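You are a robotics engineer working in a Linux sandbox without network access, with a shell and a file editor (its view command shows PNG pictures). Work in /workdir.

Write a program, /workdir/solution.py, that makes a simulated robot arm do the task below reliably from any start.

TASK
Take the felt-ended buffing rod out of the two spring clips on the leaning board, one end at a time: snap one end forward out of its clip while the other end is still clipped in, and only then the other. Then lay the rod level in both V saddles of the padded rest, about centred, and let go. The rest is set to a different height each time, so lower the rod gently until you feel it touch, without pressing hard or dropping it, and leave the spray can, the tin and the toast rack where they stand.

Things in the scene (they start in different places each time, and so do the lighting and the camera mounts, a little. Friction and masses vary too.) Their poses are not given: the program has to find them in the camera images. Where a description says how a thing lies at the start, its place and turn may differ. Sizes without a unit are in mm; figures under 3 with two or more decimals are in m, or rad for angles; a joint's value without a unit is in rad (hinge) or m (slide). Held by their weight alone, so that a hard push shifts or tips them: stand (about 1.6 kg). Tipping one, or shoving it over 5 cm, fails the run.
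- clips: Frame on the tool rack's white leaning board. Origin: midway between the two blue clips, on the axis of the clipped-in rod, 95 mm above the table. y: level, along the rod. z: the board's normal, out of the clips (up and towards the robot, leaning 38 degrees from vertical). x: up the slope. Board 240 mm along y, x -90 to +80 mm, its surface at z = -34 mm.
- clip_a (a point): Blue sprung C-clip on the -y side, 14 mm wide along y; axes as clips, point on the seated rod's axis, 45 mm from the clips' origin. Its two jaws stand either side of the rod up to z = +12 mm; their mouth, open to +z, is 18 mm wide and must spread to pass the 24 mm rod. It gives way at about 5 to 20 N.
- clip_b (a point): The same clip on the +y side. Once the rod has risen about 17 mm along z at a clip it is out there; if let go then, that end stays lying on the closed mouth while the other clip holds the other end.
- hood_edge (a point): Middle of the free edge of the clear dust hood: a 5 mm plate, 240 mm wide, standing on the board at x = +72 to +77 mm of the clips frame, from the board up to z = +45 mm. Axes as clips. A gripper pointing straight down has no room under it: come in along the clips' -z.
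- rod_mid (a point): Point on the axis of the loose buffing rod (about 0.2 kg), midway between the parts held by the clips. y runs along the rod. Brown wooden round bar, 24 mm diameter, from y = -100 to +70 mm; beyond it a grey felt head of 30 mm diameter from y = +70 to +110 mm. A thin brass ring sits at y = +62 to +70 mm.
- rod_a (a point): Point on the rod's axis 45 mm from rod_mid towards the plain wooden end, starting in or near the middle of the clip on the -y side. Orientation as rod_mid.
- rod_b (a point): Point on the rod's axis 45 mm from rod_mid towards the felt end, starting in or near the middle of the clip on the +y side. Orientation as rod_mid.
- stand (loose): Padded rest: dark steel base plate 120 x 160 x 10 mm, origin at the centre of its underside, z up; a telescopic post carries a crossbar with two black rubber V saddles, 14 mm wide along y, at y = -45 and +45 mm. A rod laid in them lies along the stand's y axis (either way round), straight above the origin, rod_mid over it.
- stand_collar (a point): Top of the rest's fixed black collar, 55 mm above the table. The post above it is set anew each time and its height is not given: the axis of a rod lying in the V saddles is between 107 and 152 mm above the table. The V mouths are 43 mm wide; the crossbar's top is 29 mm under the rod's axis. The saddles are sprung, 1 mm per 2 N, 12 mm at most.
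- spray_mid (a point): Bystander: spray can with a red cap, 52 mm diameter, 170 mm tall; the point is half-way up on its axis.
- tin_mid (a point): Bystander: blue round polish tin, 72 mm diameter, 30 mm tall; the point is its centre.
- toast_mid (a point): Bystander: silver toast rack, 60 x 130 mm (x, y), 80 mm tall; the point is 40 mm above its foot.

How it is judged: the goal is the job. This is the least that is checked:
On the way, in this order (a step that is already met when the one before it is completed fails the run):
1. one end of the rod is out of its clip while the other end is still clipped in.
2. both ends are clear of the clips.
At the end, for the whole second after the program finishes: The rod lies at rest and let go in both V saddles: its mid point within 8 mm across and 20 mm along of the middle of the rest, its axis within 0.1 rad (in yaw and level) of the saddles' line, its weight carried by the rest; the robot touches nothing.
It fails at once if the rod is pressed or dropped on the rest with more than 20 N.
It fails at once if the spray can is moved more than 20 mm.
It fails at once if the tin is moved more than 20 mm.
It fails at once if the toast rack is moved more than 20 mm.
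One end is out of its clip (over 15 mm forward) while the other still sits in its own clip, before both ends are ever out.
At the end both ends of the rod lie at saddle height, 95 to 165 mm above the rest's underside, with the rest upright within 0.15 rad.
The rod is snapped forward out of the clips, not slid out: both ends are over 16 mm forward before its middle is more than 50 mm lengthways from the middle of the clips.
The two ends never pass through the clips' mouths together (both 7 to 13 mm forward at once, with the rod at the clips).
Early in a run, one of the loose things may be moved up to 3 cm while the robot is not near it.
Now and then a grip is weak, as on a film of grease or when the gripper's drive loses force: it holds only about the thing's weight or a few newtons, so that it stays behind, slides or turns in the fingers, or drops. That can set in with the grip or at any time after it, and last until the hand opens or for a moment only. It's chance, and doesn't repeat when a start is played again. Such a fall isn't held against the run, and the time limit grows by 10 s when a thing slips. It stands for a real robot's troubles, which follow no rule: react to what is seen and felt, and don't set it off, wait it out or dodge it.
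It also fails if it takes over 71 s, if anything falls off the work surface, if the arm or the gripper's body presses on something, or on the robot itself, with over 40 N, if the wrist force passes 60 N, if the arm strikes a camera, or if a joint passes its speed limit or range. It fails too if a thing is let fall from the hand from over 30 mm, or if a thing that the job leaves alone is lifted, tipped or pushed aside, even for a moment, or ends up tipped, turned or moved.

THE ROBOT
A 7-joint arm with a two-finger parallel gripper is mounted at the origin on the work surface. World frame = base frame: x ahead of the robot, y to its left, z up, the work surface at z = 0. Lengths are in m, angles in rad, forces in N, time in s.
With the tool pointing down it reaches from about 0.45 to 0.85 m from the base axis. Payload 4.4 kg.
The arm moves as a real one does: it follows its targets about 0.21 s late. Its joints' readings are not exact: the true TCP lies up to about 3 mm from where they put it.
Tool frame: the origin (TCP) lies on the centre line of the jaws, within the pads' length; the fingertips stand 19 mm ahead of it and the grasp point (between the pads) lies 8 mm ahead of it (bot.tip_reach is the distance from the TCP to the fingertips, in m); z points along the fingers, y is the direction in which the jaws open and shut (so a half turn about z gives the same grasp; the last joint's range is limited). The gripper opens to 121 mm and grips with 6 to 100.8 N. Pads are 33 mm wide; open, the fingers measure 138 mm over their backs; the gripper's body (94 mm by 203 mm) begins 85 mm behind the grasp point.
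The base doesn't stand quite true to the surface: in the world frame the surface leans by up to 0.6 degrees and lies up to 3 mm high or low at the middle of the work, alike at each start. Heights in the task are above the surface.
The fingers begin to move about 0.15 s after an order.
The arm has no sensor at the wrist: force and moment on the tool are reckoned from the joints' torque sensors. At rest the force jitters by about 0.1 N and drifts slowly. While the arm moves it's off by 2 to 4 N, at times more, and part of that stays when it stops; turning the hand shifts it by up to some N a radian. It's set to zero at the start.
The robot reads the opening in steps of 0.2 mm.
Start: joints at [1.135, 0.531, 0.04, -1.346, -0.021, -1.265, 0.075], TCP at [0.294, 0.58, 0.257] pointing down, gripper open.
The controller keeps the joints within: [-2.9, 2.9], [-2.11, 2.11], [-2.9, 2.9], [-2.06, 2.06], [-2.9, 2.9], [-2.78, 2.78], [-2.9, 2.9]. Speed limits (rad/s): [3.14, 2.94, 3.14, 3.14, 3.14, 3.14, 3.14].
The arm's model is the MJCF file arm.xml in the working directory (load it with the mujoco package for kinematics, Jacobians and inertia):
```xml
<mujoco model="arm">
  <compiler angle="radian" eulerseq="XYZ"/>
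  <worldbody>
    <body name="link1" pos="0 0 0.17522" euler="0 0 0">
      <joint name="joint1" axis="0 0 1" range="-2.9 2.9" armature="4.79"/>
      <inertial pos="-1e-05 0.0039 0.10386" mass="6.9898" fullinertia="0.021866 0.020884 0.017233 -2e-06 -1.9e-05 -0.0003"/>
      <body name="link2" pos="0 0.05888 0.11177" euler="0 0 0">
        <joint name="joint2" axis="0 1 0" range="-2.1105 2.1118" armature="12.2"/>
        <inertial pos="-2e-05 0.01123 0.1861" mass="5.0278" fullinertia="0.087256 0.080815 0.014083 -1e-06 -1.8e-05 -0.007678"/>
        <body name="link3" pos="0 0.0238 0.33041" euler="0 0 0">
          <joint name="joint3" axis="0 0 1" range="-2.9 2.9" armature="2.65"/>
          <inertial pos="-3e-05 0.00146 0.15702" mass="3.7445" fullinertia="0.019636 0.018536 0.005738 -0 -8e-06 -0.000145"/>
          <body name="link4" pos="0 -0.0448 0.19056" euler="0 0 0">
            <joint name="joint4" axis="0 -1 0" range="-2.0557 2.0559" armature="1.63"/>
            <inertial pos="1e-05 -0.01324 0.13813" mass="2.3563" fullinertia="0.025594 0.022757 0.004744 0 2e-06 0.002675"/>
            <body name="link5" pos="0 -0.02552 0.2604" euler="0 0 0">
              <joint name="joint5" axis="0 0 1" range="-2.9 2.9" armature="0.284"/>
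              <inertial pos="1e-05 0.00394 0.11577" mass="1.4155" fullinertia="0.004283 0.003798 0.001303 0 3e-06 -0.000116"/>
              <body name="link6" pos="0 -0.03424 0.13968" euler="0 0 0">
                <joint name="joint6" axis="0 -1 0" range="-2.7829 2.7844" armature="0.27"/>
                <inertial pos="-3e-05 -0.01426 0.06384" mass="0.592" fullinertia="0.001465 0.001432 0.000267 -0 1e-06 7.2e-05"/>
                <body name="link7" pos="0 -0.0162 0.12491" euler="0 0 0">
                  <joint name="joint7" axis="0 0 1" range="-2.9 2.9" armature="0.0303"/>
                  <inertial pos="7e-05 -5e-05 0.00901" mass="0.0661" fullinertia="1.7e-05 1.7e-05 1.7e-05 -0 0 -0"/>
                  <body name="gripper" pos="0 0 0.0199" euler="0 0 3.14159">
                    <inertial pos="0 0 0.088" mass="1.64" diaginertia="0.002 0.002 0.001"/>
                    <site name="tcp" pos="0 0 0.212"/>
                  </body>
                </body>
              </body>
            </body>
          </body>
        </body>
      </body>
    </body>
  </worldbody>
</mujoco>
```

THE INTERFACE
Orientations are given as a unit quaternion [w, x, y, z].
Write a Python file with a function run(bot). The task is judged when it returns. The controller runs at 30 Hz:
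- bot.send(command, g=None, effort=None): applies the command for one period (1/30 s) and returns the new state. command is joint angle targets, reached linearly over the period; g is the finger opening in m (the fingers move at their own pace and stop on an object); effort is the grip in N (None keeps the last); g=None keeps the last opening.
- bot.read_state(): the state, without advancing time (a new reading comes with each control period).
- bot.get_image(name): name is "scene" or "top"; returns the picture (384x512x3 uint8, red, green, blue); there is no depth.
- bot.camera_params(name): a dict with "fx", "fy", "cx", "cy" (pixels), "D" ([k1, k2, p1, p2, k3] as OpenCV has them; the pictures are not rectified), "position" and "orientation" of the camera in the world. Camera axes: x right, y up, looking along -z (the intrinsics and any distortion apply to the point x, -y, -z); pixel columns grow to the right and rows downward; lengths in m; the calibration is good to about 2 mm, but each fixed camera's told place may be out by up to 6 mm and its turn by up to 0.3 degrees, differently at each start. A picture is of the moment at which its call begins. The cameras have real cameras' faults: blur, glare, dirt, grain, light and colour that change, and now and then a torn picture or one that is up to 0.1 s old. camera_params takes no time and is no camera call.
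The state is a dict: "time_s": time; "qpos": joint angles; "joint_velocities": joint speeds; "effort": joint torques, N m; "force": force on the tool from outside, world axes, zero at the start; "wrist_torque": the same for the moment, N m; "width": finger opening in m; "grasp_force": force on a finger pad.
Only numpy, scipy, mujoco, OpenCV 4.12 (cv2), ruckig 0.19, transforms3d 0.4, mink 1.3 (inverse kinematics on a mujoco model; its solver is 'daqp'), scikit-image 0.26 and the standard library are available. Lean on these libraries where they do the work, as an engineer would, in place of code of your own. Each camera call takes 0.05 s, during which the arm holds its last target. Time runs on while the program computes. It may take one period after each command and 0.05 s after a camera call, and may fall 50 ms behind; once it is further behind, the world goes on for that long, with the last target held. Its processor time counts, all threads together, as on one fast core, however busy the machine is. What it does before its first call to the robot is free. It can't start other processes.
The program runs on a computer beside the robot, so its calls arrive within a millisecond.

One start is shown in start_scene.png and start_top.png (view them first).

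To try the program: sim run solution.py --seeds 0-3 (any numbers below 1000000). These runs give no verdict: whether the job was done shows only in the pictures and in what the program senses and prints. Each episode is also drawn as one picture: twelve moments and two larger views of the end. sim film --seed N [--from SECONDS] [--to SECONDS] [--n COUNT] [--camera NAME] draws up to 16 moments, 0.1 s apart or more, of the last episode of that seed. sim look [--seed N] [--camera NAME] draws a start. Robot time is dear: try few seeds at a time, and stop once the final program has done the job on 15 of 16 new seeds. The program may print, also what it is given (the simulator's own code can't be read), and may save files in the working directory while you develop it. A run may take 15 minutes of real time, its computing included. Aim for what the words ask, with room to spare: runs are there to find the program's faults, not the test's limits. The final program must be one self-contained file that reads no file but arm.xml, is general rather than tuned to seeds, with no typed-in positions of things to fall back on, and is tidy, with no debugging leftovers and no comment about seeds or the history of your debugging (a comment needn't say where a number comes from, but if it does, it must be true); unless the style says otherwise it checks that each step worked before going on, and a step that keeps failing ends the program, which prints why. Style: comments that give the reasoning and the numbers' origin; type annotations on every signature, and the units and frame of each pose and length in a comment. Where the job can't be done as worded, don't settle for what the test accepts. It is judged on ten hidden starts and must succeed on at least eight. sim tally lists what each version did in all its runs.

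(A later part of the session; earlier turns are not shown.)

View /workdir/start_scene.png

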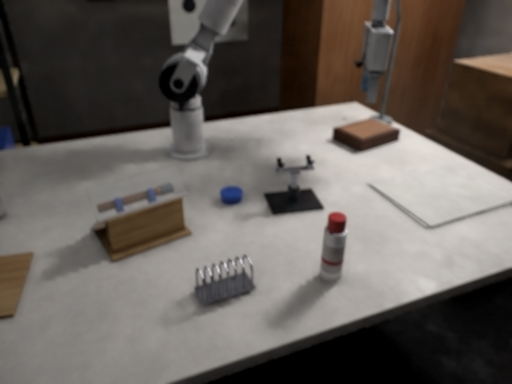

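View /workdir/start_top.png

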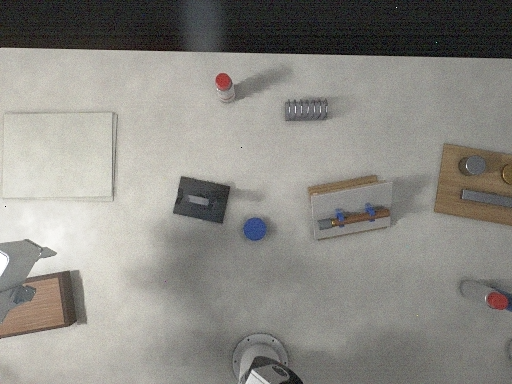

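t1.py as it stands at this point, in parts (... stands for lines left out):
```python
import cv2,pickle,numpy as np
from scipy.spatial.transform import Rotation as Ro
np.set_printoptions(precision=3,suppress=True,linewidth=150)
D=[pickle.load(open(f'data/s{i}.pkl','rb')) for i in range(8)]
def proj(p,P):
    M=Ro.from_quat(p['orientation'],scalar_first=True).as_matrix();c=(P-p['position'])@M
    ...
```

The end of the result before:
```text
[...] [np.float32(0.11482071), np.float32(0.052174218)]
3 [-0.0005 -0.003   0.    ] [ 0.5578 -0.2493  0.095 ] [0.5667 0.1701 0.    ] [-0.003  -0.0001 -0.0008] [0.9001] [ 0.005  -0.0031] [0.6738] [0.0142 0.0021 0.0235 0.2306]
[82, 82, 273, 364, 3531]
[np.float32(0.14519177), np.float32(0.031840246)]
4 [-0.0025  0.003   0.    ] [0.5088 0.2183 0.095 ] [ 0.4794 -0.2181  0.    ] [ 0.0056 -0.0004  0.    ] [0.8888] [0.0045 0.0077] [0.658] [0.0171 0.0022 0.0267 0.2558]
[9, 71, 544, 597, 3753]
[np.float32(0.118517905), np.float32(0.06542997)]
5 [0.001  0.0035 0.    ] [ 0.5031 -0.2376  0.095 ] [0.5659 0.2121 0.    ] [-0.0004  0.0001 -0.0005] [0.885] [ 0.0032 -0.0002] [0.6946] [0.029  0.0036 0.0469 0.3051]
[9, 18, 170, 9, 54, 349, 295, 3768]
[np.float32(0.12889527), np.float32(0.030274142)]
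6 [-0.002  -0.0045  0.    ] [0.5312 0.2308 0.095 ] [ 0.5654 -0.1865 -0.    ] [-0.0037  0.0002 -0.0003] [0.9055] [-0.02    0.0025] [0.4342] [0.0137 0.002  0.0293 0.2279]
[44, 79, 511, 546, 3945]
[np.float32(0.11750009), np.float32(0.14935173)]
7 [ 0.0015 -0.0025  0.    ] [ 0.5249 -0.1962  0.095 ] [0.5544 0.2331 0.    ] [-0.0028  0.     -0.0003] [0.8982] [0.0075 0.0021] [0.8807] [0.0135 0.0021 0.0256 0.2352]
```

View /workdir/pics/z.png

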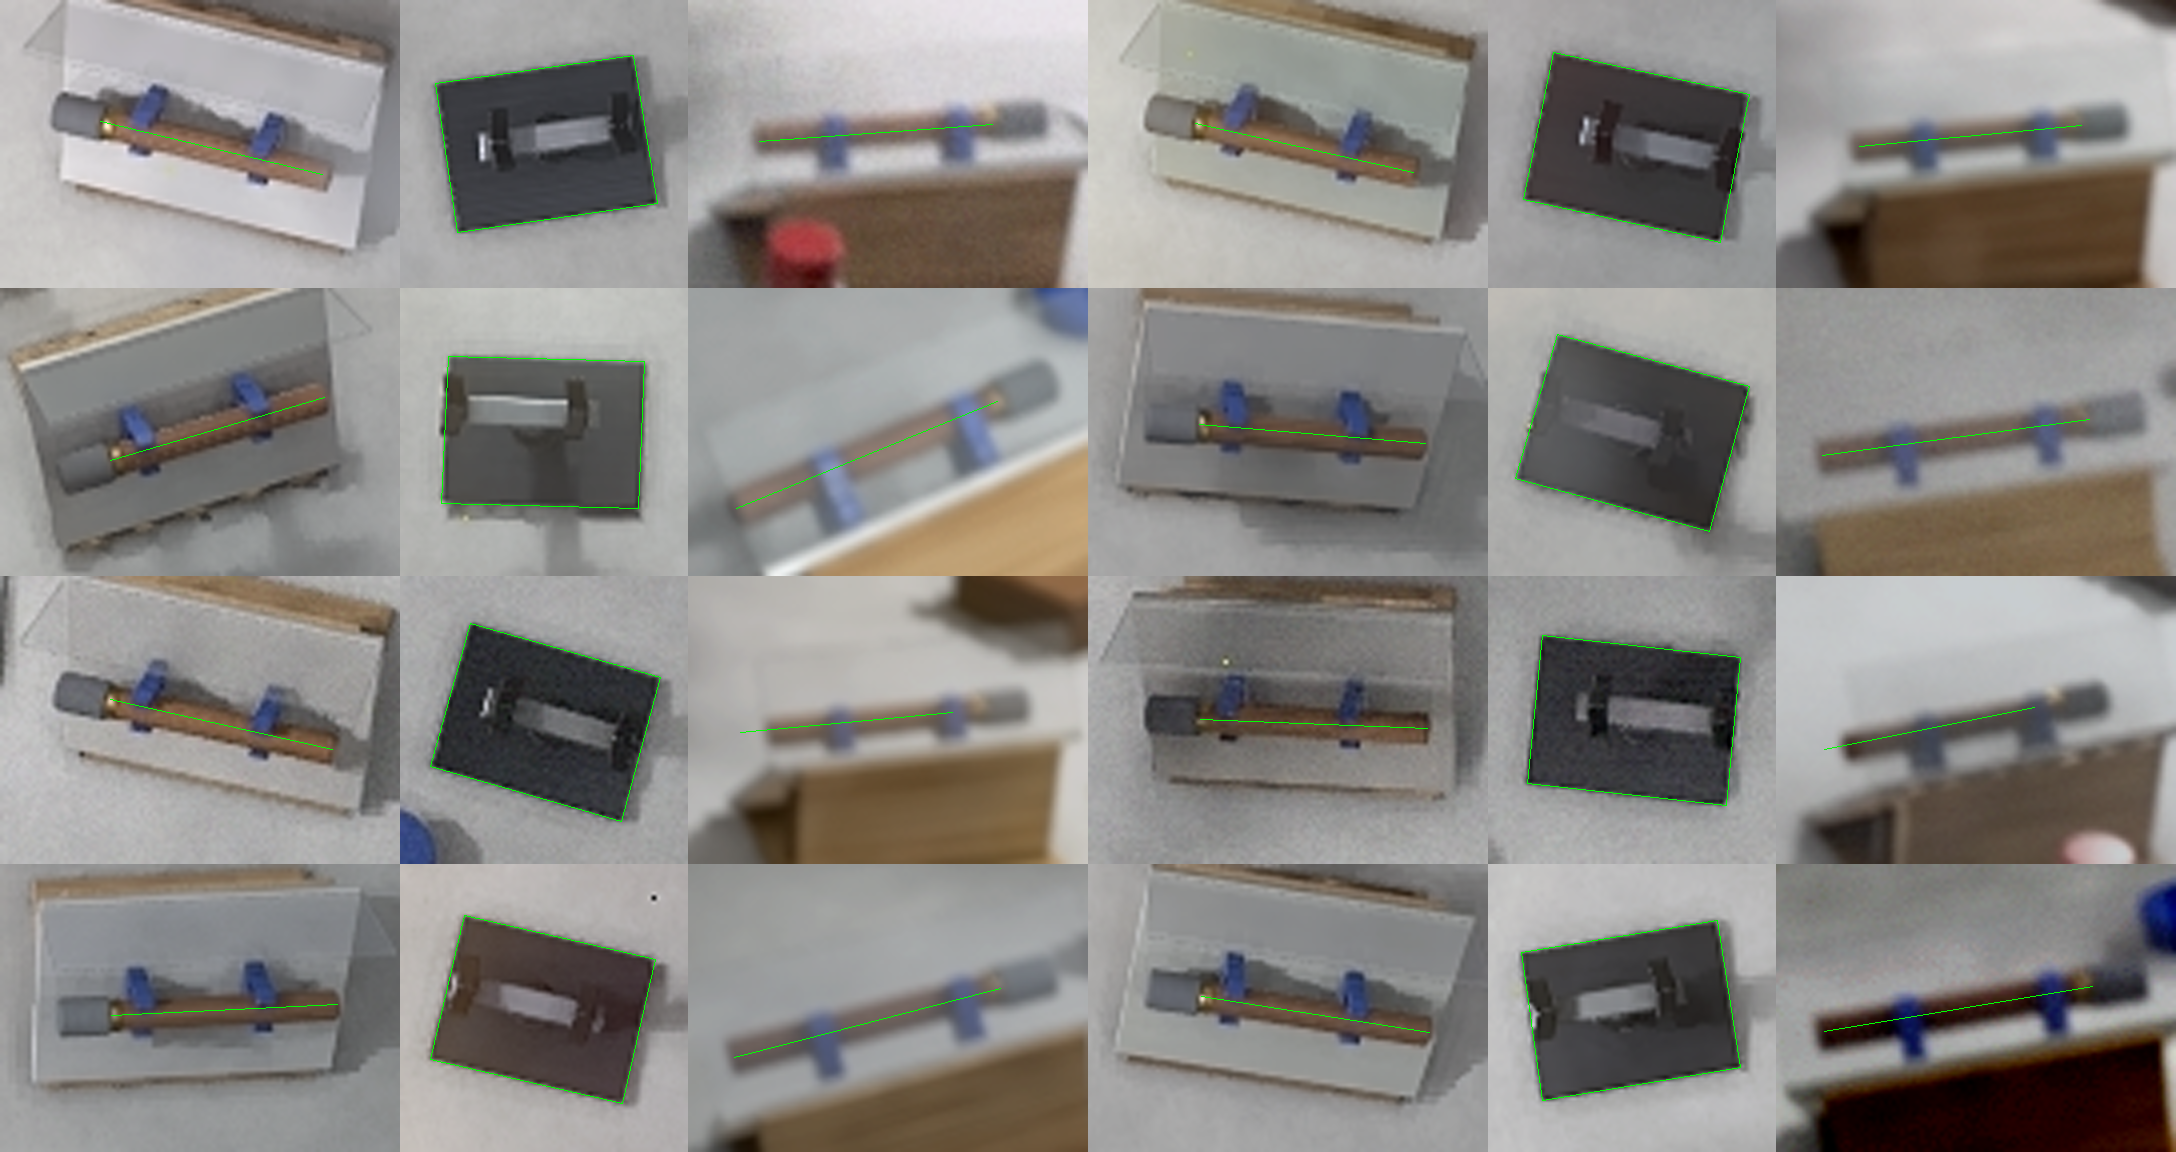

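```bash
cd /workdir; python - <<'E'
s=open('p1.py').read()
s=s.replace("from itertools import combinations, product\n","from itertools import combinations, product\nfrom typing import Any\n").replace("from scipy.spatial.transform import Rotation\nfrom typing import Any\n","from scipy.spatial.transform import Rotation\n")
s=s.replace("self.blue = cv2.GaussianBlur((blue - red) / (blue + red + 0.2), (0, 0), 0.6) > 0.12","self.blueness = cv2.GaussianBlur((blue - red) / (blue + red + 0.2), (0, 0), 0.6)")
s=s.replace('''        self.arm = self.outline(arm_parts)
        clips = cv2.dilate(self.blue.astype(np.uint8), np.ones((3, 3))) > 0
        self.usable = (~(self.arm | clips | camera.clutter)).astype(np.float32)
''','''        hidden = self.outline(arm_parts) | grown(self.blueness > 0.12) | camera.clutter
        self.usable = (~hidden).astype(np.float32)
''')
s=s.replace('''class Camera:''','''def grown(mask: Array) -> Array:
    """A pixel mask widened by one pixel, to take in its blurred rim."""
    return cv2.dilate(mask.astype(np.uint8), np.ones((3, 3))) > 0


class Camera:''')
s=s.replace("def __init__(self, bot: Any, name: str) -> None:","def __init__(self, bot: Any, name: str, shade_share: float) -> None:").replace("self.bot, self.name = bot, name\n","self.bot, self.name = bot, name\n        self.shade_share = shade_share  # how much the rod's dark outline counts beside its colour\n")
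a=s.index("    def rod_match");b=s.index("def fit_rod")
s=s[:a]+'''    def rod_match(self, rods: Pose) -> Array:
        """For a stack of rod poses: correlation (up to 1) of the picture with a rod lying there."""
        # A 5 mm grid over the rod and a margin round it (rod frame, facing the camera).
        along, across = (grid.ravel() for grid in np.meshgrid(
            np.arange(WOOD_SPAN[0] - 0.0125, FELT_END + 0.015, 0.005), np.linspace(-0.02, 0.02, 9)))
        mid, axis = rods[:, :3, 3], rods[:, :3, 1]
        side = np.cross(axis, mid - self.camera.position)
        side /= np.linalg.norm(side, axis=1, keepdims=True)
        pixels = self.camera.project(xyz(1.0, along, across) @ np.stack([mid, axis, side], axis=1))
        weight = cv2.remap(self.usable, pixels, None, cv2.INTER_LINEAR) + 1e-6

        def bar(start: float, end: float, radius: float) -> Array:
            inside = np.minimum(radius - abs(across), np.minimum(along - start, end - along))
            return np.clip(0.5 + inside / 0.008, 0, 1)  # edges blurred over two to three pixels

        def correlation(layer: Array, model: Array) -> Array:
            seen, model = (values - (weight * values).sum(1, keepdims=True) / weight.sum(1, keepdims=True)
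                           for values in (cv2.remap(layer, pixels, None, cv2.INTER_LINEAR), model))
            # The added constants fade out a match that rests on faint contrast or on few samples.
            spread = ((weight * seen ** 2).sum(1) + 0.02) * ((weight * model ** 2).sum(1) + 2)
            return (weight * seen * model).sum(1) / np.sqrt(spread)

        wood, felt = bar(*WOOD_SPAN, ROD_RADIUS), bar(WOOD_SPAN[1], FELT_END, FELT_RADIUS)
        share = self.camera.shade_share
        return (1 - share) * correlation(self.warmth, wood) - share * correlation(self.brightness, wood + felt)


'''+s[b:]
s=s.replace("ROD_RADIUS = 0.012\n","ROD_RADIUS = 0.012\nFELT_RADIUS = 0.015\n")
a=s.index("def find_clips");b=s.index("def find_stand")
s=s[:a]+'''def find_clips(top: View) -> Pose:
    """Clips frame, from a pair of small blue patches with the rod seated between their jaws."""
    for level in (0.12, 0.07, 0.2, 0.04):  # glare and the hood wash out the blue by varying amounts
        jaws = [centre for area, centre in top.blobs(top.blueness > level, CLIPS_HEIGHT) if 1.5e-4 < area < 12e-4]
        for a, b in combinations(jaws, 2):
            if abs(np.linalg.norm(b - a) - 2 * CLIP_Y) > 0.010:
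                continue
            # The board faces the robot, which fixes the sign of y.
            between = rod_frame((a + b) / 2, (b - a) * np.sign(np.cross(a, b)[2]))
            (across, _, yaw), (match,) = fit_rod(
                [top], lambda x, y, turn: between @ pose(xyz(x), xyz(z=turn)) @ pose(xyz(y=y)),
                [(-0.03, 0.02), (-0.02, 0.02), (-0.15, 0.15)])
            if match > 0.65:
                return between @ pose(xyz(across), xyz(z=yaw)) @ pose(rotvec=xyz(y=-BOARD_LEAN))
    raise StepFailed("the clips with the rod in them are not to be seen")


'''+s[b:]
open('p1.py','w').write(s)
E
cat > p2.py <<'E'


def find_bystanders(top: View) -> list[tuple[Pose, Box]]:
    """Boxes round the tin (by its blue lid) and the spray can (by its red cap), each in its own frame."""
    red, green, _ = cv2.split(top.image)
    tins = [centre for area, centre in top.blobs(top.blueness > 0.12, 0.030) if area > 15e-4]
    cans = [centre for area, centre in top.blobs(red > 1.7 * green + 0.1, 0.170) if 6e-4 < area < 35e-4]
    return ([(pose(lid), ((-0.036, -0.036, -0.030), (0.036, 0.036, 0))) for lid in tins]
            + [(pose(cap), ((-0.030, -0.030, -0.170), (0.030, 0.030, 0))) for cap in cans])


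def hand_boxes(opening: float) -> list[Box]:
    """The two fingers at an opening (m) and the gripper's body, in the hand frame."""
    inner, outer, top = opening / 2, opening / 2 + FINGER_THICKNESS, HAND_BODY[0][2]
    return [((low, -PAD_HALF_WIDTH, -GRIP_DEPTH), (high, PAD_HALF_WIDTH, top))
            for low, high in ((inner, outer), (-outer, -inner))] + [HAND_BODY]


def clearances(hands: Pose, opening: float, obstacles: Sequence[tuple[Pose, Box]]) -> Array:
    """Least gap (m, negative if they overlap) between the obstacles and each of a stack of hand poses."""
    points = np.array([point for box in hand_boxes(opening) for point in product(
        *(np.linspace(low, high, min(7, 2 + int((high - low) / 0.012))) for low, high in zip(*box)))])
    points = points @ hands[:, :3, :3].transpose(0, 2, 1) + hands[:, None, :3, 3]
    gaps = []
    for frame, (low, high) in obstacles:
        local = transform(np.linalg.inv(frame), points)
        gaps.append(np.maximum(low - local, local - high).max(2).min(1))
    return np.min(gaps, axis=0)


# -------------------------------------------------------------------------------- motion

PERIOD = 1 / 30  # s
LAG = 0.21  # s, by which the arm follows its targets


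class Kinematics:
    """Forward and inverse kinematics of the hand frame."""

    def __init__(self) -> None:
        self.model = mujoco.MjModel.from_xml_path("arm.xml")
        self.configuration = mink.Configuration(self.model)
        self.task = mink.FrameTask("tcp", "site", position_cost=1.0, orientation_cost=0.4, lm_damping=0.3)
        # Goals stay further from the joint limits than the ways between them have to (rad).
        self.goal_limit = mink.ConfigurationLimit(self.model, min_distance_from_limits=0.07)
        self.path_limit = mink.ConfigurationLimit(self.model, min_distance_from_limits=0.03)
        # Hand frame in the tool frame, whose origin is 19 mm behind the fingertips.
        self.hand_in_tool = pose(xyz(z=0.019 - GRIP_DEPTH), np.pi * xyz(1, 1) / np.sqrt(2))

    def hand(self, joints: Array) -> Pose:
        """Hand pose at some joint angles."""
        self.configuration.update(joints)
        return self.configuration.get_transform_frame_to_world("tcp", "site").as_matrix() @ self.hand_in_tool

    def parts(self, joints: Array, opening: float) -> list[Array]:
        """Sets of world points (m) whose hulls cover the gripper and the arm's links."""
        hand = self.hand(joints)
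        # 4 mm allow for calibration error; the links are given 55 mm either side of their centre lines.
        gripper = [transform(hand, corners((np.subtract(low, 0.004), np.add(high, 0.004))))
                   for low, high in hand_boxes(opening)]
        origins, cube = self.configuration.data.xpos[2:], 0.055 * corners(((-1, -1, -1), (1, 1, 1)))
        return gripper + [np.vstack([a + cube, b + cube]) for a, b in zip(origins, origins[1:])]

    def solve(self, hand: Pose, seed: Array, on_path: bool = False) -> Array | None:
        """Joint angles near `seed` for a hand pose, or None if it is out of reach."""
        self.configuration.update(seed)
        self.task.set_target(mink.SE3.from_matrix(hand @ np.linalg.inv(self.hand_in_tool)))
        limits = [self.path_limit if on_path else self.goal_limit]
        for _ in range(30):
            if np.linalg.norm(self.task.compute_error(self.configuration)) < 2e-5:
                return self.configuration.q
            step = mink.solve_ik(self.configuration, [self.task], 1.0, "daqp", damping=1e-6, limits=limits)
            self.configuration.integrate_inplace(step, 1.0)
        return None

    def solve_chain(self, hands: Sequence[Pose]) -> Array | None:
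        """Joint angles for hand poses visited in turn, starting from the plain elbow-up posture."""
        bearing = np.arctan2(hands[0][1, 3], hands[0][0, 3])
        # With the hand upright and the last joint at zero, the jaws open square to the bearing.
        twist = (bearing - np.arctan2(hands[0][1, 0], hands[0][0, 0]) + np.pi / 2) % (2 * np.pi) - np.pi
        chain = [np.array([bearing, 0.5, 0, -1.5, 0, -1.0, np.clip(twist, -2.8, 2.8)])]
        for hand in hands:
            chain.append(self.solve(hand, chain[-1]))
            if chain[-1] is None:
                return None
        return np.array(chain[1:])


class Arm:
    """Smooth, force-watched moves of the hand."""

    def __init__(self, bot: Any, kinematics: Kinematics) -> None:
        self.bot, self.kinematics = bot, kinematics
        self.state = bot.read_state()
        self.target = np.array(self.state["qpos"])
        self.forces = [np.array(self.state["force"])]  # one reading a period, world axes

    def step(self, joints: Array | None = None, opening: float | None = None, effort: float | None = None) -> None:
        """Send one period's command; what is left out stays as it was."""
        if joints is not None:
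            self.target = joints
        self.state = self.bot.send(self.target, opening, effort)
        self.forces.append(np.array(self.state["force"]))

    def wait(self, seconds: float, opening: float | None = None, effort: float | None = None) -> None:
        """Hold the arm's target, optionally with a new finger opening (m) and grip (N)."""
        for _ in range(round(seconds / PERIOD)):
            self.step(None, opening, effort)

    def force(self, periods: int = 3) -> Array:
        """Mean of the last force readings (world axes, N)."""
        return np.mean(self.forces[-periods:], axis=0)

    def hand(self) -> Pose:
        """The hand pose last commanded."""
        return self.kinematics.hand(self.target)

    def holds_rod(self) -> bool:
        """Whether the fingers are stopped at the rod's diameter."""
        return abs(self.state["width"] - 2 * ROD_RADIUS) < 0.003

    def reach(self, hand: Pose, seed: Array | None = None, on_path: bool = False) -> Array:
        """Joint angles for a hand pose that has to be reachable."""
        joints = self.kinematics.solve(hand, self.target if seed is None else seed, on_path)
        if joints is None:
            raise StepFailed("the hand's next pose is out of reach")
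        return joints

    def follow(self, knots: Array, seconds: float, stop: Callable[[], bool]) -> bool:
        """Run through joint knots in no less than `seconds`; True if `stop` ended the move early."""
        # 1.2 rad/s is 40 % of the lowest joint speed limit.
        seconds = max(seconds, abs(np.diff(knots, axis=0)).max() * (len(knots) - 1) / 1.2, 0.05)
        request, timing = InputParameter(1), Trajectory(1)
        request.current_position, request.target_position = [0.0], [1.0]
        request.max_velocity = [1 / seconds]  # reached in half a second:
        request.max_acceleration, request.max_jerk = [3 / seconds], [18 / seconds]
        Ruckig(1).calculate(request, timing)
        path = make_interp_spline(np.linspace(0, 1, len(knots)), knots, k=min(3, len(knots) - 1))
        for time in np.arange(PERIOD, timing.duration + PERIOD, PERIOD):
            self.step(path(timing.at_time(min(time, timing.duration))[0][0]))
            if stop():
                return True
        return False

    def force_guard(self, limit: float) -> Callable[[], bool]:
        """A stop test that fails the step once the force has changed by `limit` (N) from now."""
        zero = self.force()

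        def stop() -> bool:
            if np.linalg.norm(self.force(2) - zero) > limit:
                self.step(np.array(self.state["qpos"]))
                raise StepFailed("the hand met an unexpected force")
            return False

        return stop

    def swing(self, joints: Array, speed: float = 0.45) -> None:
        """Joint-space move through free air, with the hand at about `speed` (m/s)."""
        distance = np.linalg.norm(self.kinematics.hand(joints)[:3, 3] - self.hand()[:3, 3])
        self.follow(np.array([self.target, joints]), distance / speed, self.force_guard(25))

    def glide(self, goal: Pose, speed: float, stop: Callable[[], bool] | None = None) -> bool:
        """Straight move of the hand at `speed` (m/s); True if `stop` ended it early."""
        start, end = self.hand(), self.reach(goal)
        change = np.linalg.inv(start) @ goal
        shift, turn = change[:3, 3], Rotation.from_matrix(change[:3, :3]).as_rotvec()
        knots = [self.reach(start @ pose(part * shift, part * turn), self.target + part * (end - self.target), True)
                 for part in np.linspace(0, 1, 7)]
        return self.follow(np.array(knots), np.linalg.norm(shift) / speed, stop or self.force_guard(15))


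# ------------------------------------------------------------------------------- the job

OPENING = 0.052  # m: 14 mm of play either side of the rod, more than the cameras' error
LIGHT_GRIP, FIRM_GRIP = 6.0, 90.0  # N: the least there is, and enough to twist 1 N m out of a clip
TRAVEL_HEIGHT = 0.215  # world z of the hand, m: fingertips and rod pass over the hood (0.18) and the can
HOVER_HEIGHT = SEAT_HEIGHTS[1] + 0.030  # world z of the rod, m: clear of the highest saddles' horns
OUT_RISE = 0.023  # clips z, m: 6 mm more than it takes to be out of a clip
PIVOT_RISE = 0.002  # clips z, m: lets the slanting rod clear the edge of the 14 mm wide seat
MOUTH_RISE = 0.013  # clips z, m: an end seen beyond this has passed its clip's mouth
TOUCH_FORCE = 3.5  # N: five times the scatter measured in a slow descent
GOOD_MATCH = 0.5  # correlation from which the rod counts as seen
ROUNDS = 4  # tries at the job before the program gives up


def raised(hand: Pose, height: float) -> Pose:
    """The pose moved straight up or down to a world z (m)."""
    return pose(xyz(z=height - hand[2, 3])) @ hand


@dataclass
class Grasp:
    """A way to take the rod."""
    hand: Pose  # where the jaws close
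    above: Array  # joint angles at travel height, back along the fingers from there
    peel: list[Array]  # rises (clips z at clips a and b, m) to take the rod through in turn


class Job:
    """What is known of the scene, and the steps of the job."""

    def __init__(self, bot: Any, kinematics: Kinematics) -> None:
        self.arm, self.kinematics = Arm(bot, kinematics), kinematics
        # Seen from above the rod's shadow lies right beside it, so there its outline counts for little.
        self.cameras = (Camera(bot, "top", 0.15), Camera(bot, "scene", 0.5))
        self.parked = self.arm.target.copy()  # the start posture hides nothing from the cameras
        self.clips = self.stand = self.rod = np.eye(4)  # world poses, as last seen
        self.held = np.eye(4)  # rod in the hand frame
        self.bystanders: list[tuple[Pose, Box]] = []

    # -- looking

    def look(self) -> list[View]:
        """Top and scene views of this moment."""
        parts = self.kinematics.parts(self.arm.state["qpos"], self.arm.state["width"])
        return [camera.capture(parts) for camera in self.cameras]

    def survey(self) -> None:
        """Find everything at the start, and bring both cameras into line with the robot."""
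        top, scene = self.look()
        top.camera.position -= base_offset(top)
        self.clips, self.stand = find_clips(top), find_stand(top)
        self.bystanders = find_bystanders(top)
        (slide,), _ = fit_rod([top], lambda y: self.clips @ pose(xyz(y=y)), [(-0.02, 0.02)])
        self.rod = self.clips @ pose(xyz(y=slide))

        # Whatever else is warm now (the rack's wood, the can's cap) is never the rod, and the clips
        # hide part of it. The rest's plate can glint warm, but the rod has to be seen over it.
        around_rod = transform(self.rod, corners(((-0.022, -0.125, -0.022), (0.022, 0.100, 0.022))))
        around_plate = transform(self.stand, 1.5 * corners(PLATE))
        for view, warm in ((top, 0.07), (scene, 0.04)):
            near_rod = view.outline([around_rod])
            view.camera.clutter = grown((view.warmth > warm) & ~near_rod & ~view.outline([around_plate]))
        clip_boxes = [transform(self.clips, corners(((-0.025, y - 0.02, -0.034), (0.025, y + 0.02, 0.025))))
                      for y in (-CLIP_Y, CLIP_Y)]
        scene.camera.clutter |= grown((scene.blueness > 0.01) & scene.outline(clip_boxes))
        scene.usable *= ~scene.camera.clutter

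        # The seated rod's place is known from above, so the scene camera is shifted to agree.
        sideways = scene.camera.axes[:, :2]
        shift, (match,) = fit_rod([scene], lambda *uv: pose(np.stack(uv, -1) @ sideways.T) @ self.rod,
                                  [(-0.018, 0.018)] * 2)
        if match > GOOD_MATCH:
            scene.camera.position -= sideways @ shift
        print("DBG survey", self.clips[:3, 3], self.stand[:3, 3], slide, shift, match)

    def rises(self) -> Array | None:
        """Clips z (m) of the rod's axis at clips a and b, or None if it lies in or on neither."""
        local = np.linalg.inv(self.clips) @ self.rod
        mid, axis = local[:3, 3], local[:3, 1]
        if axis[1] < 0.8:
            return None
        ends = mid + np.outer((np.array([-CLIP_Y, CLIP_Y]) - mid[1]) / axis[1], axis)
        at_clips = abs(mid[1]) < 0.05 and abs(ends[:, 0]).max() < 0.012 and -0.008 < ends[:, 2].min() < 0.03
        return ends[:, 2] if at_clips else None

    def see_rod_at_clips(self, views: Sequence[View]) -> tuple[Array, Array]:
        """Slide and rises (m, see rod_at_clips) that fit the views best, and each view's match."""
        return fit_rod(views, lambda *values: self.clips @ rod_at_clips(*values),
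                       [(-0.03, 0.03), (-0.004, 0.045), (-0.004, 0.045)])

    def find_rod(self) -> None:
        """Look for the rod anywhere within reach, and for the things that may have moved."""
        top, scene = views = self.look()
        self.stand, self.bystanders = find_stand(top), find_bystanders(top)

        def ridge(mean: Callable[..., Array]) -> Array:
            return mean(0, 0, 0.02, 0.17) - np.maximum(mean(-0.024, 0, 0.012, 0.17), mean(0.024, 0, 0.012, 0.17))

        rough, _ = scan_table(top, top.warmth.clip(0, 0.15) * top.usable, CLIPS_HEIGHT, ridge)
        pixel, centre = top.camera.project(rough[:3, 3]), np.mean(WOOD_SPAN)
        fits = []
        for way_round in (0, np.pi):
            # The top view fixes the ray on which the wood's centre lies, the scene view its height.
            def place(height: Array, x: Array, y: Array, yaw: Array, slope: Array) -> Pose:
                return (pose(top.camera.unproject(pixel, height) - rough[:3, 3]) @ rough
                        @ pose(xyz(x, y), xyz(z=way_round + yaw)) @ pose(rotvec=xyz(x=slope)) @ pose(xyz(y=-centre)))

            in_plan = [(-0.008, 0.008), (-0.04, 0.04), (-0.15, 0.15)]
            # One search for each band of heights, as the scene view's peak is narrow.
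            for heights in ((0.008, 0.05), (0.05, 0.10), (0.10, 0.16)):
                values, match = fit_rod(views, place, [heights, *in_plan, (-0.5, 0.5)])
                if match[1] > GOOD_MATCH:
                    fits.append((match.sum(), match[0], place(*values)))
            # Where the rack hides it from the scene camera, it is taken to lie on the table.
            values, match = fit_rod([top], lambda *plan: place(FELT_RADIUS, *plan, 0.0), in_plan)
            fits.append((match[0] + GOOD_MATCH, match[0], place(FELT_RADIUS, *values, 0.0)))
        _, match, self.rod = max(fits, key=lambda fit: fit[0])
        print("DBG find", [(round(f[0], 2), round(f[1], 2)) for f in fits], self.rod[:3, 3], self.rod[:3, 1])
        if match < GOOD_MATCH:
            raise StepFailed("the rod is not to be seen within reach")
        if self.rises() is not None:
            self.rod = self.clips @ rod_at_clips(*self.see_rod_at_clips(views)[0])

    def rod_is_laid(self) -> bool:
        """Whether the rod was seen in the saddles, well inside what the task allows."""
        local = np.linalg.inv(self.stand) @ self.rod
        (across, along, height), (yaw, _, slope) = local[:3, 3], local[:3, 1]
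        print("DBG laid", local[:3, 3], local[:3, 1])
        return (abs(across) < 0.006 and abs(along) < 0.014 and abs(yaw) < 0.07 and abs(slope) < 0.07
                and SEAT_HEIGHTS[0] - 0.012 < height < SEAT_HEIGHTS[1] + 0.012)

    # -- taking the rod

    def obstacles(self) -> list[tuple[Pose, Box]]:
        """What the hand has to keep off: boxes (m), each with its frame."""
        table = ((-2, -2, -1), (2, 2, -0.010))  # set low: the hand's height over it is found by touch
        board = ((-0.090, -0.120, -0.150), (0.080, 0.120, -0.034))
        hood = ((0.070, -0.120, -0.034), (0.085, 0.120, 0.045))
        crossbar = ((-0.015, -0.065, 0), (0.015, 0.065, SEAT_HEIGHTS[0] - 0.029))
        boxes = [(np.eye(4), table), (self.clips, board), (self.clips, hood),
                 (self.stand, PLATE), (self.stand, crossbar)]
        for y in (-CLIP_Y, CLIP_Y):
            boxes.append((self.clips, ((-0.018, y - 0.007, -0.034), (0.018, y + 0.007, 0.012))))
            boxes.append((self.stand, ((-0.025, y - 0.007, 0.07), (0.025, y + 0.007, SEAT_HEIGHTS[1] + 0.008))))
        return boxes + self.bystanders

    def approach(self, hand: Pose) -> Pose:
        """The hand pose drawn back along the fingers and then up to travel height."""
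        return raised(hand @ pose(xyz(z=0.07)), max(TRAVEL_HEIGHT, hand[2, 3] + 0.08))

    def peeled(self, rises: Array) -> Pose:
        """Rod pose at given rises (m), without sliding lengthways."""
        return self.clips @ rod_at_clips((np.linalg.inv(self.clips) @ self.rod)[1, 3], *rises)

    def plan_unclipping(self, rises: Array) -> Grasp:
        """A grasp midway between the clips, and the order of the ends, that suit the arm."""
        plans = []
        firsts = (0, 1) if rises.max() < MOUTH_RISE else (int(rises.argmax()),)
        # Coming in exactly along the clips' -z can take more bend than the elbow has. The hand may
        # then stand up to 24 degrees more upright, which leaves 10 mm between its body and the hood.
        for upright, spin, first in product(np.radians([0, 6, 12, 18, 24]), (0, np.pi), firsts):
            hand = self.clips @ rod_at_clips(0, *rises) @ pose(rotvec=xyz(y=upright)) @ pose(rotvec=xyz(z=spin))
            peel = [np.where(np.arange(2) == first, OUT_RISE, PIVOT_RISE), np.full(2, OUT_RISE)]
            peel = peel[1:] if rises.max() >= MOUTH_RISE else peel
            pulls = [self.peeled(stage) @ np.linalg.inv(self.rod) @ hand for stage in peel]
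            chain = self.kinematics.solve_chain([self.approach(hand), hand, *pulls, self.approach(pulls[-1])])
            if chain is not None:
                # Joint travel shows up a near-singular wrist; joint 3 shows how far the elbow is swung out.
                strain = abs(np.diff(chain, axis=0)).max(1).sum() + abs(chain[:, 2]).max() + abs(chain[:, 6]).max() / 4
                plans.append((strain + 8 * upright ** 2, Grasp(hand, chain[0], peel)))
        if not plans:
            raise StepFailed("the clips are out of reach")
        return min(plans, key=lambda plan: plan[0])[1]

    def plan_picking(self) -> Grasp:
        """A grasp on the loose rod: as upright, central and clear of other things as can be reached."""
        level = rod_frame(self.rod[:3, 3], self.rod[:3, 1])
        # A rod on the table is held nearer the fingertips, so that they stay above the table.
        lift = pose(xyz(z=max(0, GRIP_DEPTH + 0.004 - level[2, 3])))
        along, lean, rock = np.array(list(product(
            (0, -0.012, 0.012, -0.04, 0.04), np.radians([0, -15, 15, -30, 30, -45, 45]), np.radians([0, -20, 20])))).T
        hands = lift @ level @ pose(xyz(y=along), xyz(y=lean)) @ pose(rotvec=xyz(x=rock))
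        gaps = clearances(hands, OPENING, self.obstacles())
        costs = abs(lean) + 2 * abs(rock) + 30 * abs(along) - 100 * gaps.clip(max=0.010)
        for index in [index for index in np.argsort(costs) if gaps[index] > 0.002][:40]:
            plans = []
            for spin in (0, np.pi):
                hand = hands[index] @ pose(rotvec=xyz(z=spin))
                chain = self.kinematics.solve_chain([self.approach(hand), hand])
                if chain is not None:
                    plans.append(Grasp(hand, chain[0], []))
            if plans:
                print("DBG pick", along[index], lean[index], rock[index], gaps[index])
                return min(plans, key=lambda plan: abs(plan.above[6]))
        raise StepFailed("the hand cannot get at the rod where it lies")

    def close_on_rod(self) -> Array:
        """Close the jaws, giving way to the finger that touches first. Returns the hand's shift (world, m)."""
        arm = self.arm
        start, zero = arm.hand(), arm.force(5)
        jaw = start[:3, 0]
        # Heights are known better than places, so the hand gives way on the level.
        sideways = xyz(*jaw[:2]) / np.linalg.norm(jaw[:2])
        shift, calm = 0.0, 0
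        for period in range(round(4 / PERIOD)):
            push = (arm.force(2) - zero) @ jaw
            excess = push - np.clip(push, -2, 2)  # up to 2 N is the reading's own wander
            shift += np.clip(0.0012 * excess, -0.008, 0.008) * PERIOD
            closing = max(0.0, OPENING - 0.04 * period * PERIOD)  # 40 mm/s, so as not to knock
            arm.step(arm.reach(pose(shift * sideways) @ start, on_path=True), closing, LIGHT_GRIP)
            calm = calm + 1 if abs(push) < 3 and arm.state["width"] < 2 * ROD_RADIUS + 0.002 else 0
            if calm >= 8:
                break
        arm.wait(0.4, 0.0, FIRM_GRIP)
        print("DBG close", shift, period, arm.state["width"], arm.state["grasp_force"], arm.force() - zero)
        if not arm.holds_rod():
            raise StepFailed("the jaws did not close on the rod")
        return shift * sideways

    def take(self) -> None:
        """Grasp the rod, snap it out of the clips if it is in them, and lift it to travel height."""
        arm, rises = self.arm, self.rises()
        grasp = self.plan_picking() if rises is None else self.plan_unclipping(rises)
        print("DBG grasp", arm.state["time_s"], rises, np.degrees(np.arccos(grasp.hand[2, 2])), grasp.above, grasp.peel)
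        arm.step(opening=OPENING)
        arm.swing(grasp.above)
        arm.glide(grasp.hand @ pose(xyz(z=0.05)), 0.15)
        arm.glide(grasp.hand, 0.05)
        arm.wait(0.4)
        error = self.close_on_rod()
        if rises is not None and rises.min() < MOUTH_RISE:
            # A clipped rod cannot yield, so the hand's shift measures the cameras' remaining error.
            self.clips, self.stand, self.rod = pose(error) @ np.array([self.clips, self.stand, self.rod])
            for camera in self.cameras:
                camera.position += error
            self.held = np.linalg.inv(arm.hand()) @ self.rod
        else:
            self.held = np.linalg.inv(grasp.hand) @ self.rod

        # Each stage turns the rod about one end, so only the other end passes a clip's mouth.
        for stage in grasp.peel:
            # 45 N is over twice what a clip takes, and under the 60 N the wrist may bear.
            arm.glide(self.peeled(stage) @ np.linalg.inv(self.held), 0.008, arm.force_guard(45))
            arm.wait(2 * LAG)
            (slide, *seen), match = self.see_rod_at_clips(self.look())
            print("DBG peel", arm.state["time_s"], stage, slide, np.array(seen), match, arm.state["width"], arm.state["grasp_force"])
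            if not arm.holds_rod() or (match.max() > GOOD_MATCH and min(np.array(seen)[stage == OUT_RISE]) < MOUTH_RISE):
                raise StepFailed("the rod slipped in the fingers and stayed in its clip")
        arm.glide(self.approach(arm.hand()), 0.12)
        if not arm.holds_rod():
            raise StepFailed("the rod slipped out of the hand as it was lifted")

    # -- laying it down

    def see_rod_in_hand(self) -> None:
        """Measure how the rod sits between the pads, where it can only slide or turn in their plane."""
        hand = self.arm.hand()
        def place(y: Array, z: Array, turn: Array) -> Pose:
            return hand @ pose(xyz(0, y, z), xyz(x=turn))
        views = self.look()
        expected = np.array([*self.held[1:3, 3], np.arctan2(self.held[2, 1], self.held[1, 1])])
        leeway = np.array([0.04, 0.025, 0.7])
        values, match = fit_rod(views, place, list(zip(expected - leeway, expected + leeway)), expected)
        print("DBG inhand", self.arm.state["time_s"], expected, values - expected, match)
        print("DBG lateral", fit_rod(views[:1], lambda x: place(*values) @ pose(xyz(x)), [(-0.012, 0.012)]), hand[:3, 0])
        if not self.arm.holds_rod():
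            raise StepFailed("the rod slipped out of the hand on the way")
        if match.max() > GOOD_MATCH and (abs(values - expected) > (0.008, 0.010, 0.04)).any():
            self.held = np.linalg.inv(hand) @ place(*values)

    def over_saddles(self, height: float) -> tuple[Pose, Array]:
        """Hand pose and joint angles that hold the rod level and centred over the rest at a world z (m)."""
        turn = np.arctan2(self.held[2, 1], self.held[1, 1])
        roll = 0 if abs(turn) < np.pi / 2 else np.pi  # keeps the hand above the rod
        hand_on_rod = pose(rotvec=xyz(y=roll)) @ np.linalg.inv(pose(xyz(0, *self.held[1:3, 3]), xyz(x=turn)))
        # The fingers have 21 mm of play between the saddles. A rod held further from its middle than
        # that allows is laid off centre, to be taken up by the middle in the next round.
        hand_on_rod[1, 3] = np.clip(hand_on_rod[1, 3], -0.013, 0.013)
        options = []
        for way_round in (0, np.pi):
            hand = self.stand @ pose(xyz(z=height), xyz(z=way_round)) @ hand_on_rod
            chain = self.kinematics.solve_chain([hand, raised(hand, SEAT_HEIGHTS[0] - 0.02)])
            if chain is not None:
                options.append((hand, chain[0]))
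        if not options:
            raise StepFailed("the rest is out of reach")
        return min(options, key=lambda option: abs(option[1] - self.arm.target).max())

    def lower_to_touch(self, lowest: float) -> bool:
        """Lower the hand until it feels support, at most to world z `lowest` (m); True if it did."""
        arm, begun = self.arm, len(self.arm.forces)

        def touches() -> bool:
            # The reading's offset wanders, so zero is its median from 2 s to 0.5 s ago.
            now = len(arm.forces)
            zero = np.median(arm.forces[max(begun - 5, now - 60):max(begun, now - 15)], axis=0)
            return arm.force()[2] - zero[2] > TOUCH_FORCE

        # At 8 mm/s the arm's lag adds 1.7 mm, or 7 N on two saddles of 2 N per mm.
        touched = arm.glide(raised(arm.hand(), lowest), 0.008, touches)
        arm.step(np.array(arm.state["qpos"]))
        arm.wait(2 * LAG)
        return touched

    def lay(self) -> None:
        """Carry the rod to the rest and lower it into the saddles by feel."""
        arm = self.arm
        arm.wait(LAG)
        old = self.stand
        self.stand = find_stand(self.look()[0])  # it may have been moved since the start
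        print("DBG stand", arm.state["time_s"], (self.stand - old)[:3, 3], (self.stand - old)[:3, 1])
        arm.swing(self.over_saddles(TRAVEL_HEIGHT)[1], 0.25)
        arm.wait(2 * LAG)
        self.see_rod_in_hand()
        arm.glide(self.over_saddles(SEAT_HEIGHTS[1] + 0.018)[0], 0.06)
        arm.wait(2 * LAG)
        if not self.lower_to_touch(SEAT_HEIGHTS[0] - 0.02):
            raise StepFailed("the rod did not meet the saddles")
        print("DBG touch", arm.state["time_s"], arm.hand()[:3, 3], arm.force())

    def withdraw(self) -> None:
        """Open the hand slowly, so the rod settles without a jolt, and go back to the parked posture."""
        arm = self.arm
        width = arm.state["width"]
        arm.wait(0.3, effort=LIGHT_GRIP)
        for opening in np.linspace(width, width + 0.010, 15):
            arm.step(opening=opening)
        arm.wait(0.35, OPENING)
        arm.glide(self.approach(arm.hand()), 0.15)
        arm.swing(self.parked)
        arm.wait(LAG)


def run(bot: Any) -> None:
    """Do the job, and print how it ended."""
    job = Job(bot, Kinematics())
    job.survey()
    for _ in range(ROUNDS):
        try:
            job.take()
            job.lay()
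        except StepFailed as failure:
            print(f"{job.arm.state['time_s']:.1f} s: {failure}")
        job.withdraw()
        job.find_rod()
        if job.rod_is_laid():
            print("Done: the rod lies in the saddles.")
            return
E
cat p1.py p2.py > work.py
cat > hook.py <<'E'

np.set_printoptions(precision=4,suppress=True,linewidth=200,legacy='1.25')
import pickle
_run=run
class _Log:
    def __init__(s,b): s.b=b;s.L=[];s.I=[];s.tip_reach=b.tip_reach
    def send(s,q,g=None,effort=None):
        g,effort=_fault(s,g,effort)
        st=s.b.send(q,g,effort);s.L.append(dict(st,cmd=np.array(q),g=g,e=effort));return st
    def read_state(s):return s.b.read_state()
    def camera_params(s,n):return s.b.camera_params(n)
    def get_image(s,n):
        im=s.b.get_image(n);s.I.append((n,s.b.read_state(),im));return im
def _fault(s,g,e): return g,e
def run(bot):
    b=_Log(bot)
    try:_run(b)
    finally:
        n=f"data/run_{bot.camera_params('top')['position'][0]*1e6:.0f}.pkl";print(n)
        pickle.dump(dict(L=b.L,I=b.I,top_p=bot.camera_params('top'),scene_p=bot.camera_params('scene')),open(n,'wb'))
E
cat > t3.py <<'E'
import pickle,time
from work import *
np.set_printoptions(precision=3,suppress=True,linewidth=170)
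class B:
    def __init__(s,d):s.d=d;s.i=0
    def camera_params(s,n):return s.d[n+'_p']
    def get_image(s,n):s.i+=1;return s.d[n][s.i%6]
    def read_state(s):return s.d['state']
K=Kinematics()
for i in range(8):
    j=Job(B(pickle.load(open(f'data/s{i}.pkl','rb'))),K)
    t=[time.process_time()];j.survey();t.append(time.process_time())
    g=j.plan_unclipping(j.rises());t.append(time.process_time())
    print(i,np.degrees(np.arccos(g.hand[2,2])),g.peel[0],[b[0][:3,3] for b in j.bystanders])
    H=[j.approach(g.hand),g.hand]+[j.peeled(s)@np.linalg.inv(j.rod)@g.hand for s in g.peel]
    print(K.solve_chain(H),clearances(np.array(H),OPENING,j.obstacles()))
    j.held=np.linalg.inv(g.hand)@j.rod;j.arm.target=g.above;q=j.over_saddles(TRAVEL_HEIGHT)[1];print(q)
    for a,b in((j.parked,g.above),(g.above,q),(q,j.parked)):print('minz',min(K.hand(a+(b-a)*s)[2,3] for s in np.linspace(0,1,20)),end=' ')
    t.append(time.process_time());j.find_rod();t.append(time.process_time());print(j.rises(),np.diff(t))
E
OMP_NUM_THREADS=1 python t3.py
```

```text
DBG survey [0.592 0.248 0.095] [ 0.601 -0.152  0.   ] 0.0066709648645758126 [-0.002 -0.01 ] 0.8772483600461094
0 25.999999999999996 [0.023 0.002] [array([0.343, 0.011, 0.03 ]), array([ 0.201, -0.762,  0.03 ]), array([0.783, 0.066, 0.17 ]), array([ 0.242, -0.632,  0.17 ])]
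[[ 0.911  0.417 -0.297 -1.857 -0.398 -0.631 -0.379]
 [ 0.88   0.638 -0.343 -1.919 -0.431 -0.344 -0.31 ]
 [ 0.969  0.723 -0.369 -1.746 -0.41  -0.672 -0.214]
 [ 0.912  0.599 -0.353 -1.928 -0.417 -0.38  -0.314]] [0.048 0.013 0.017 0.021]
[-0.204  0.512  0.012 -1.48  -0.006 -1.149 -1.897]
minz 0.21500001057921908 minz 0.20706826410591517 minz 0.21500000004175443 DBG find [(np.float64(1.38), np.float64(0.86)), (np.float64(1.74), np.float64(0.87)), (np.float64(1.66), np.float64(0.84)), (np.float64(1.35), np.float64(0.85)), (np.float64(1.58), np.float64(0.84)), (np.float64(1.51), np.float64(0.83)), (np.float64(1.32), np.float64(0.82))] [0.594 0.254 0.095] [0.246 0.969 0.002]
[0. 0.] [0.354 0.039 0.007 1.119]
DBG survey [ 0.635 -0.214  0.095] [ 0.655  0.242 -0.   ] 0.0013561271852000046 [0.003 0.005] 0.7713775321134391
1 32.0 [0.023 0.002] [array([ 0.393, -0.013,  0.03 ]), array([ 0.209, -0.756,  0.03 ]), array([ 0.244, -0.628,  0.17 ])]
[[-0.686  0.33   0.211 -1.858  0.552 -0.615  0.406]
 [-0.695  0.535  0.299 -1.904  0.638 -0.36   0.279]
 [-0.407  0.493  0.05  -1.986  0.895 -0.127  0.166]
 [-0.571  0.517  0.089 -1.869  0.806 -0.47   0.126]] [0.055 0.016 0.017 0.021]
[ 0.379  0.645  0.056 -1.243 -0.035 -1.255 -1.089]
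minz 0.2150001235175357 minz 0.20664851693686048 minz 0.2150000129820627 DBG find [(np.float64(1.61), np.float64(0.84)), (np.float64(1.53), np.float64(0.83)), (np.float64(1.29), np.float64(0.79)), (np.float64(1.62), np.float64(0.8)), (np.float64(1.54), np.float64(0.79)), (np.float64(1.27), np.float64(0.77))] [ 0.643 -0.242  0.095] [ 0.253 -0.967 -0.018]
None [0.28  0.035 0.006 1.061]
DBG survey [0.458 0.298 0.095] [ 0.477 -0.113  0.   ] 0.0002969813681755973 [ 0.003 -0.002] 0.8700658181887384
2 19.999999999999975 [0.023 0.002] [array([0.371, 0.012, 0.03 ]), array([ 0.2  , -0.777,  0.03 ]), array([0.788, 0.104, 0.17 ]), array([ 0.243, -0.631,  0.17 ])]
[[ 1.072  0.298 -0.232 -1.962 -0.351 -0.745 -0.271]
 [ 1.213  0.607 -0.512 -1.986 -0.027 -0.421 -0.537]
 [ 1.306  0.724 -0.586 -1.808 -0.041 -0.723 -0.388]
 [ 1.269  0.577 -0.548 -1.985 -0.02  -0.464 -0.528]] [0.04  0.01  0.012 0.021]
[-0.118  0.297 -0.048 -1.825  0.017 -1.02  -1.479]
minz 0.21500001076159048 minz 0.20991922819056127 minz 0.21500023146068764 DBG find [(np.float64(1.75), np.float64(0.88)), (np.float64(1.65), np.float64(0.87)), (np.float64(1.32), np.float64(0.82)), (np.float64(1.62), np.float64(0.86)), (np.float64(1.54), np.float64(0.86)), (np.float64(1.31), np.float64(0.81))] [0.458 0.298 0.095] [0.206 0.978 0.009]
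[-0.  0.] [0.291 0.045 0.006 1.139]
DBG survey [ 0.558 -0.249  0.095] [0.567 0.17  0.   ] -0.003943229308293097 [0.004 0.002] 0.8679545959702772
3 25.999999999999968 [0.002 0.023] [array([ 0.399, -0.03 ,  0.03 ]), array([0.817, 0.094, 0.17 ]), array([ 0.244, -0.633,  0.17 ])]
[[-0.618  0.252  0.092 -1.94   0.405 -0.608  0.676]
 [-0.595  0.469  0.107 -1.986  0.58  -0.357  0.482]
 [-0.821  0.513  0.243 -1.873  0.58  -0.648  0.336]
 [-0.563  0.434  0.038 -1.985  0.619 -0.41   0.439]] [0.048 0.013 0.017 0.021]
[ 0.364  0.464 -0.003 -1.562  0.001 -1.115  2.133]
minz 0.21500000885469148 minz 0.20835540672509076 minz 0.21499999956546104 DBG find [(np.float64(1.74), np.float64(0.87)), (np.float64(1.65), np.float64(0.85)), (np.float64(1.34), np.float64(0.84)), (np.float64(1.6), np.float64(0.87)), (np.float64(1.53), np.float64(0.86)), (np.float64(1.33), np.float64(0.83))] [ 0.558 -0.253  0.095] [-0.072  0.997 -0.007]
[-0. -0.] [0.291 0.038 0.006 1.218]
DBG survey [0.509 0.218 0.095] [ 0.479 -0.218  0.   ] 0.005043290822337401 [-0.001 -0.007] 0.8822884071538567
4 19.999999999999993 [0.023 0.002] [array([0.401, 0.011, 0.03 ]), array([0.839, 0.076, 0.17 ]), array([ 0.239, -0.63 ,  0.17 ])]
[[ 0.885  0.283 -0.251 -1.981 -0.311 -0.679 -0.485]
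 [ 1.027  0.605 -0.531 -1.986  0.106 -0.376 -0.842]
 [ 1.189  0.751 -0.679 -1.828  0.072 -0.64  -0.641]
 [ 1.094  0.582 -0.589 -1.985  0.134 -0.417 -0.853]] [0.04  0.01  0.012 0.021]
[-0.339  0.358 -0.033 -1.733  0.013 -1.05  -1.746]
minz 0.21500001155289974 minz 0.2106819515624359 minz 0.21500000801329416 DBG find [(np.float64(1.45), np.float64(0.81)), (np.float64(1.72), np.float64(0.84)), (np.float64(1.64), np.float64(0.82)), (np.float64(1.29), np.float64(0.79)), (np.float64(1.34), np.float64(0.81)), (np.float64(1.56), np.float64(0.83)), (np.float64(1.5), np.float64(0.83)), (np.float64(1.28), np.float64(0.78))] [0.51  0.223 0.095] [ 0.212  0.977 -0.   ]
[ 0. -0.] [0.278 0.044 0.005 1.206]
DBG survey [ 0.503 -0.238  0.095] [0.566 0.212 0.   ] -0.0010384472736090734 [-0.     0.001] 0.8955607669443486
5 19.999999999999936 [0.002 0.023] [array([ 0.357, -0.013,  0.03 ]), array([ 0.201, -0.766,  0.03 ]), array([0.826, 0.085, 0.17 ]), array([ 0.24, -0.63,  0.17])]
[[-0.406  0.209 -0.081 -1.986  0.248 -0.637  1.005]
 [-0.236  0.493 -0.317 -1.986  0.696 -0.448  0.572]
 [-0.512  0.494 -0.163 -1.91   0.724 -0.701  0.351]
 [-0.176  0.471 -0.41  -1.986  0.723 -0.5    0.542]] [0.04  0.01  0.012 0.021]
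[ 0.421  0.483  0.003 -1.531 -0.001 -1.128  2.275]
minz 0.21499999997163363 minz 0.2138542694815718 minz 0.2149999997958699 DBG find [(np.float64(1.75), np.float64(0.85)), (np.float64(1.64), np.float64(0.84)), (np.float64(1.32), np.float64(0.82)), (np.float64(1.6), np.float64(0.83)), (np.float64(1.51), np.float64(0.82)), (np.float64(1.31), np.float64(0.81))] [ 0.502 -0.239  0.095] [0.093 0.996 0.006]
[-0.  0.] [0.295 0.047 0.006 1.08 ]
DBG survey [0.531 0.231 0.095] [ 0.565 -0.187 -0.   ] -0.0037657994839318267 [-0.002  0.001] 0.8053111483002189
6 19.999999999999975 [0.023 0.002] [array([ 0.426, -0.014,  0.03 ]), array([ 0.199, -0.769,  0.03 ]), array([0.805, 0.147, 0.17 ]), array([ 0.244, -0.633,  0.17 ])]
[[ 0.797  0.287 -0.205 -1.961 -0.251 -0.631 -0.751]
 [ 0.885  0.561 -0.386 -1.986  0.012 -0.339 -0.971]
 [ 1.122  0.702 -0.59  -1.853 -0.034 -0.557 -0.733]
 [ 0.954  0.536 -0.451 -1.985  0.066 -0.378 -1.009]] [0.04  0.01  0.012 0.021]
[-0.247  0.466 -0.002 -1.559  0.001 -1.116 -1.723]
minz 0.21500000481574733 minz 0.2123608805231725 minz 0.21499999959196361 DBG find [(np.float64(1.7), np.float64(0.88)), (np.float64(1.63), np.float64(0.86)), (np.float64(1.33), np.float64(0.83)), (np.float64(1.35), np.float64(0.82)), (np.float64(1.49), np.float64(0.84)), (np.float64(1.44), np.float64(0.84)), (np.float64(1.3), np.float64(0.8))] [0.532 0.227 0.095] [0.044 0.999 0.008]
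[ 0. -0.] [0.276 0.042 0.006 1.179]
DBG survey [ 0.525 -0.196  0.095] [0.554 0.233 0.   ] -0.0032538766981039568 [ 0.005 -0.002] 0.9072014721079336
7 19.999999999999975 [0.002 0.023] [array([0.344, 0.004, 0.03 ]), array([0.811, 0.066, 0.17 ]), array([ 0.242, -0.629,  0.17 ])]
[[-0.22   0.22  -0.152 -1.986  0.199 -0.607  1.191]
 [-0.093  0.504 -0.352 -1.986  0.667 -0.413  0.742]
 [-0.416  0.476 -0.15  -1.94   0.728 -0.632  0.47 ]
 [-0.024  0.485 -0.453 -1.986  0.705 -0.466  0.705]] [0.04  0.01  0.012 0.021]
[ 0.466  0.478  0.001 -1.538 -0.001 -1.125  1.846]
minz 0.21500000019695234 minz 0.21356097292463205 minz 0.21499999974925846 DBG find [(np.float64(1.78), np.float64(0.87)), (np.float64(1.69), np.float64(0.85)), (np.float64(1.33), np.float64(0.83)), (np.float64(1.6), np.float64(0.85)), (np.float64(1.52), np.float64(0.84)), (np.float64(1.32), np.float64(0.82))] [ 0.525 -0.2    0.095] [0.128 0.992 0.009]
[-0.  0.] [0.28  0.045 0.006 1.184]
```

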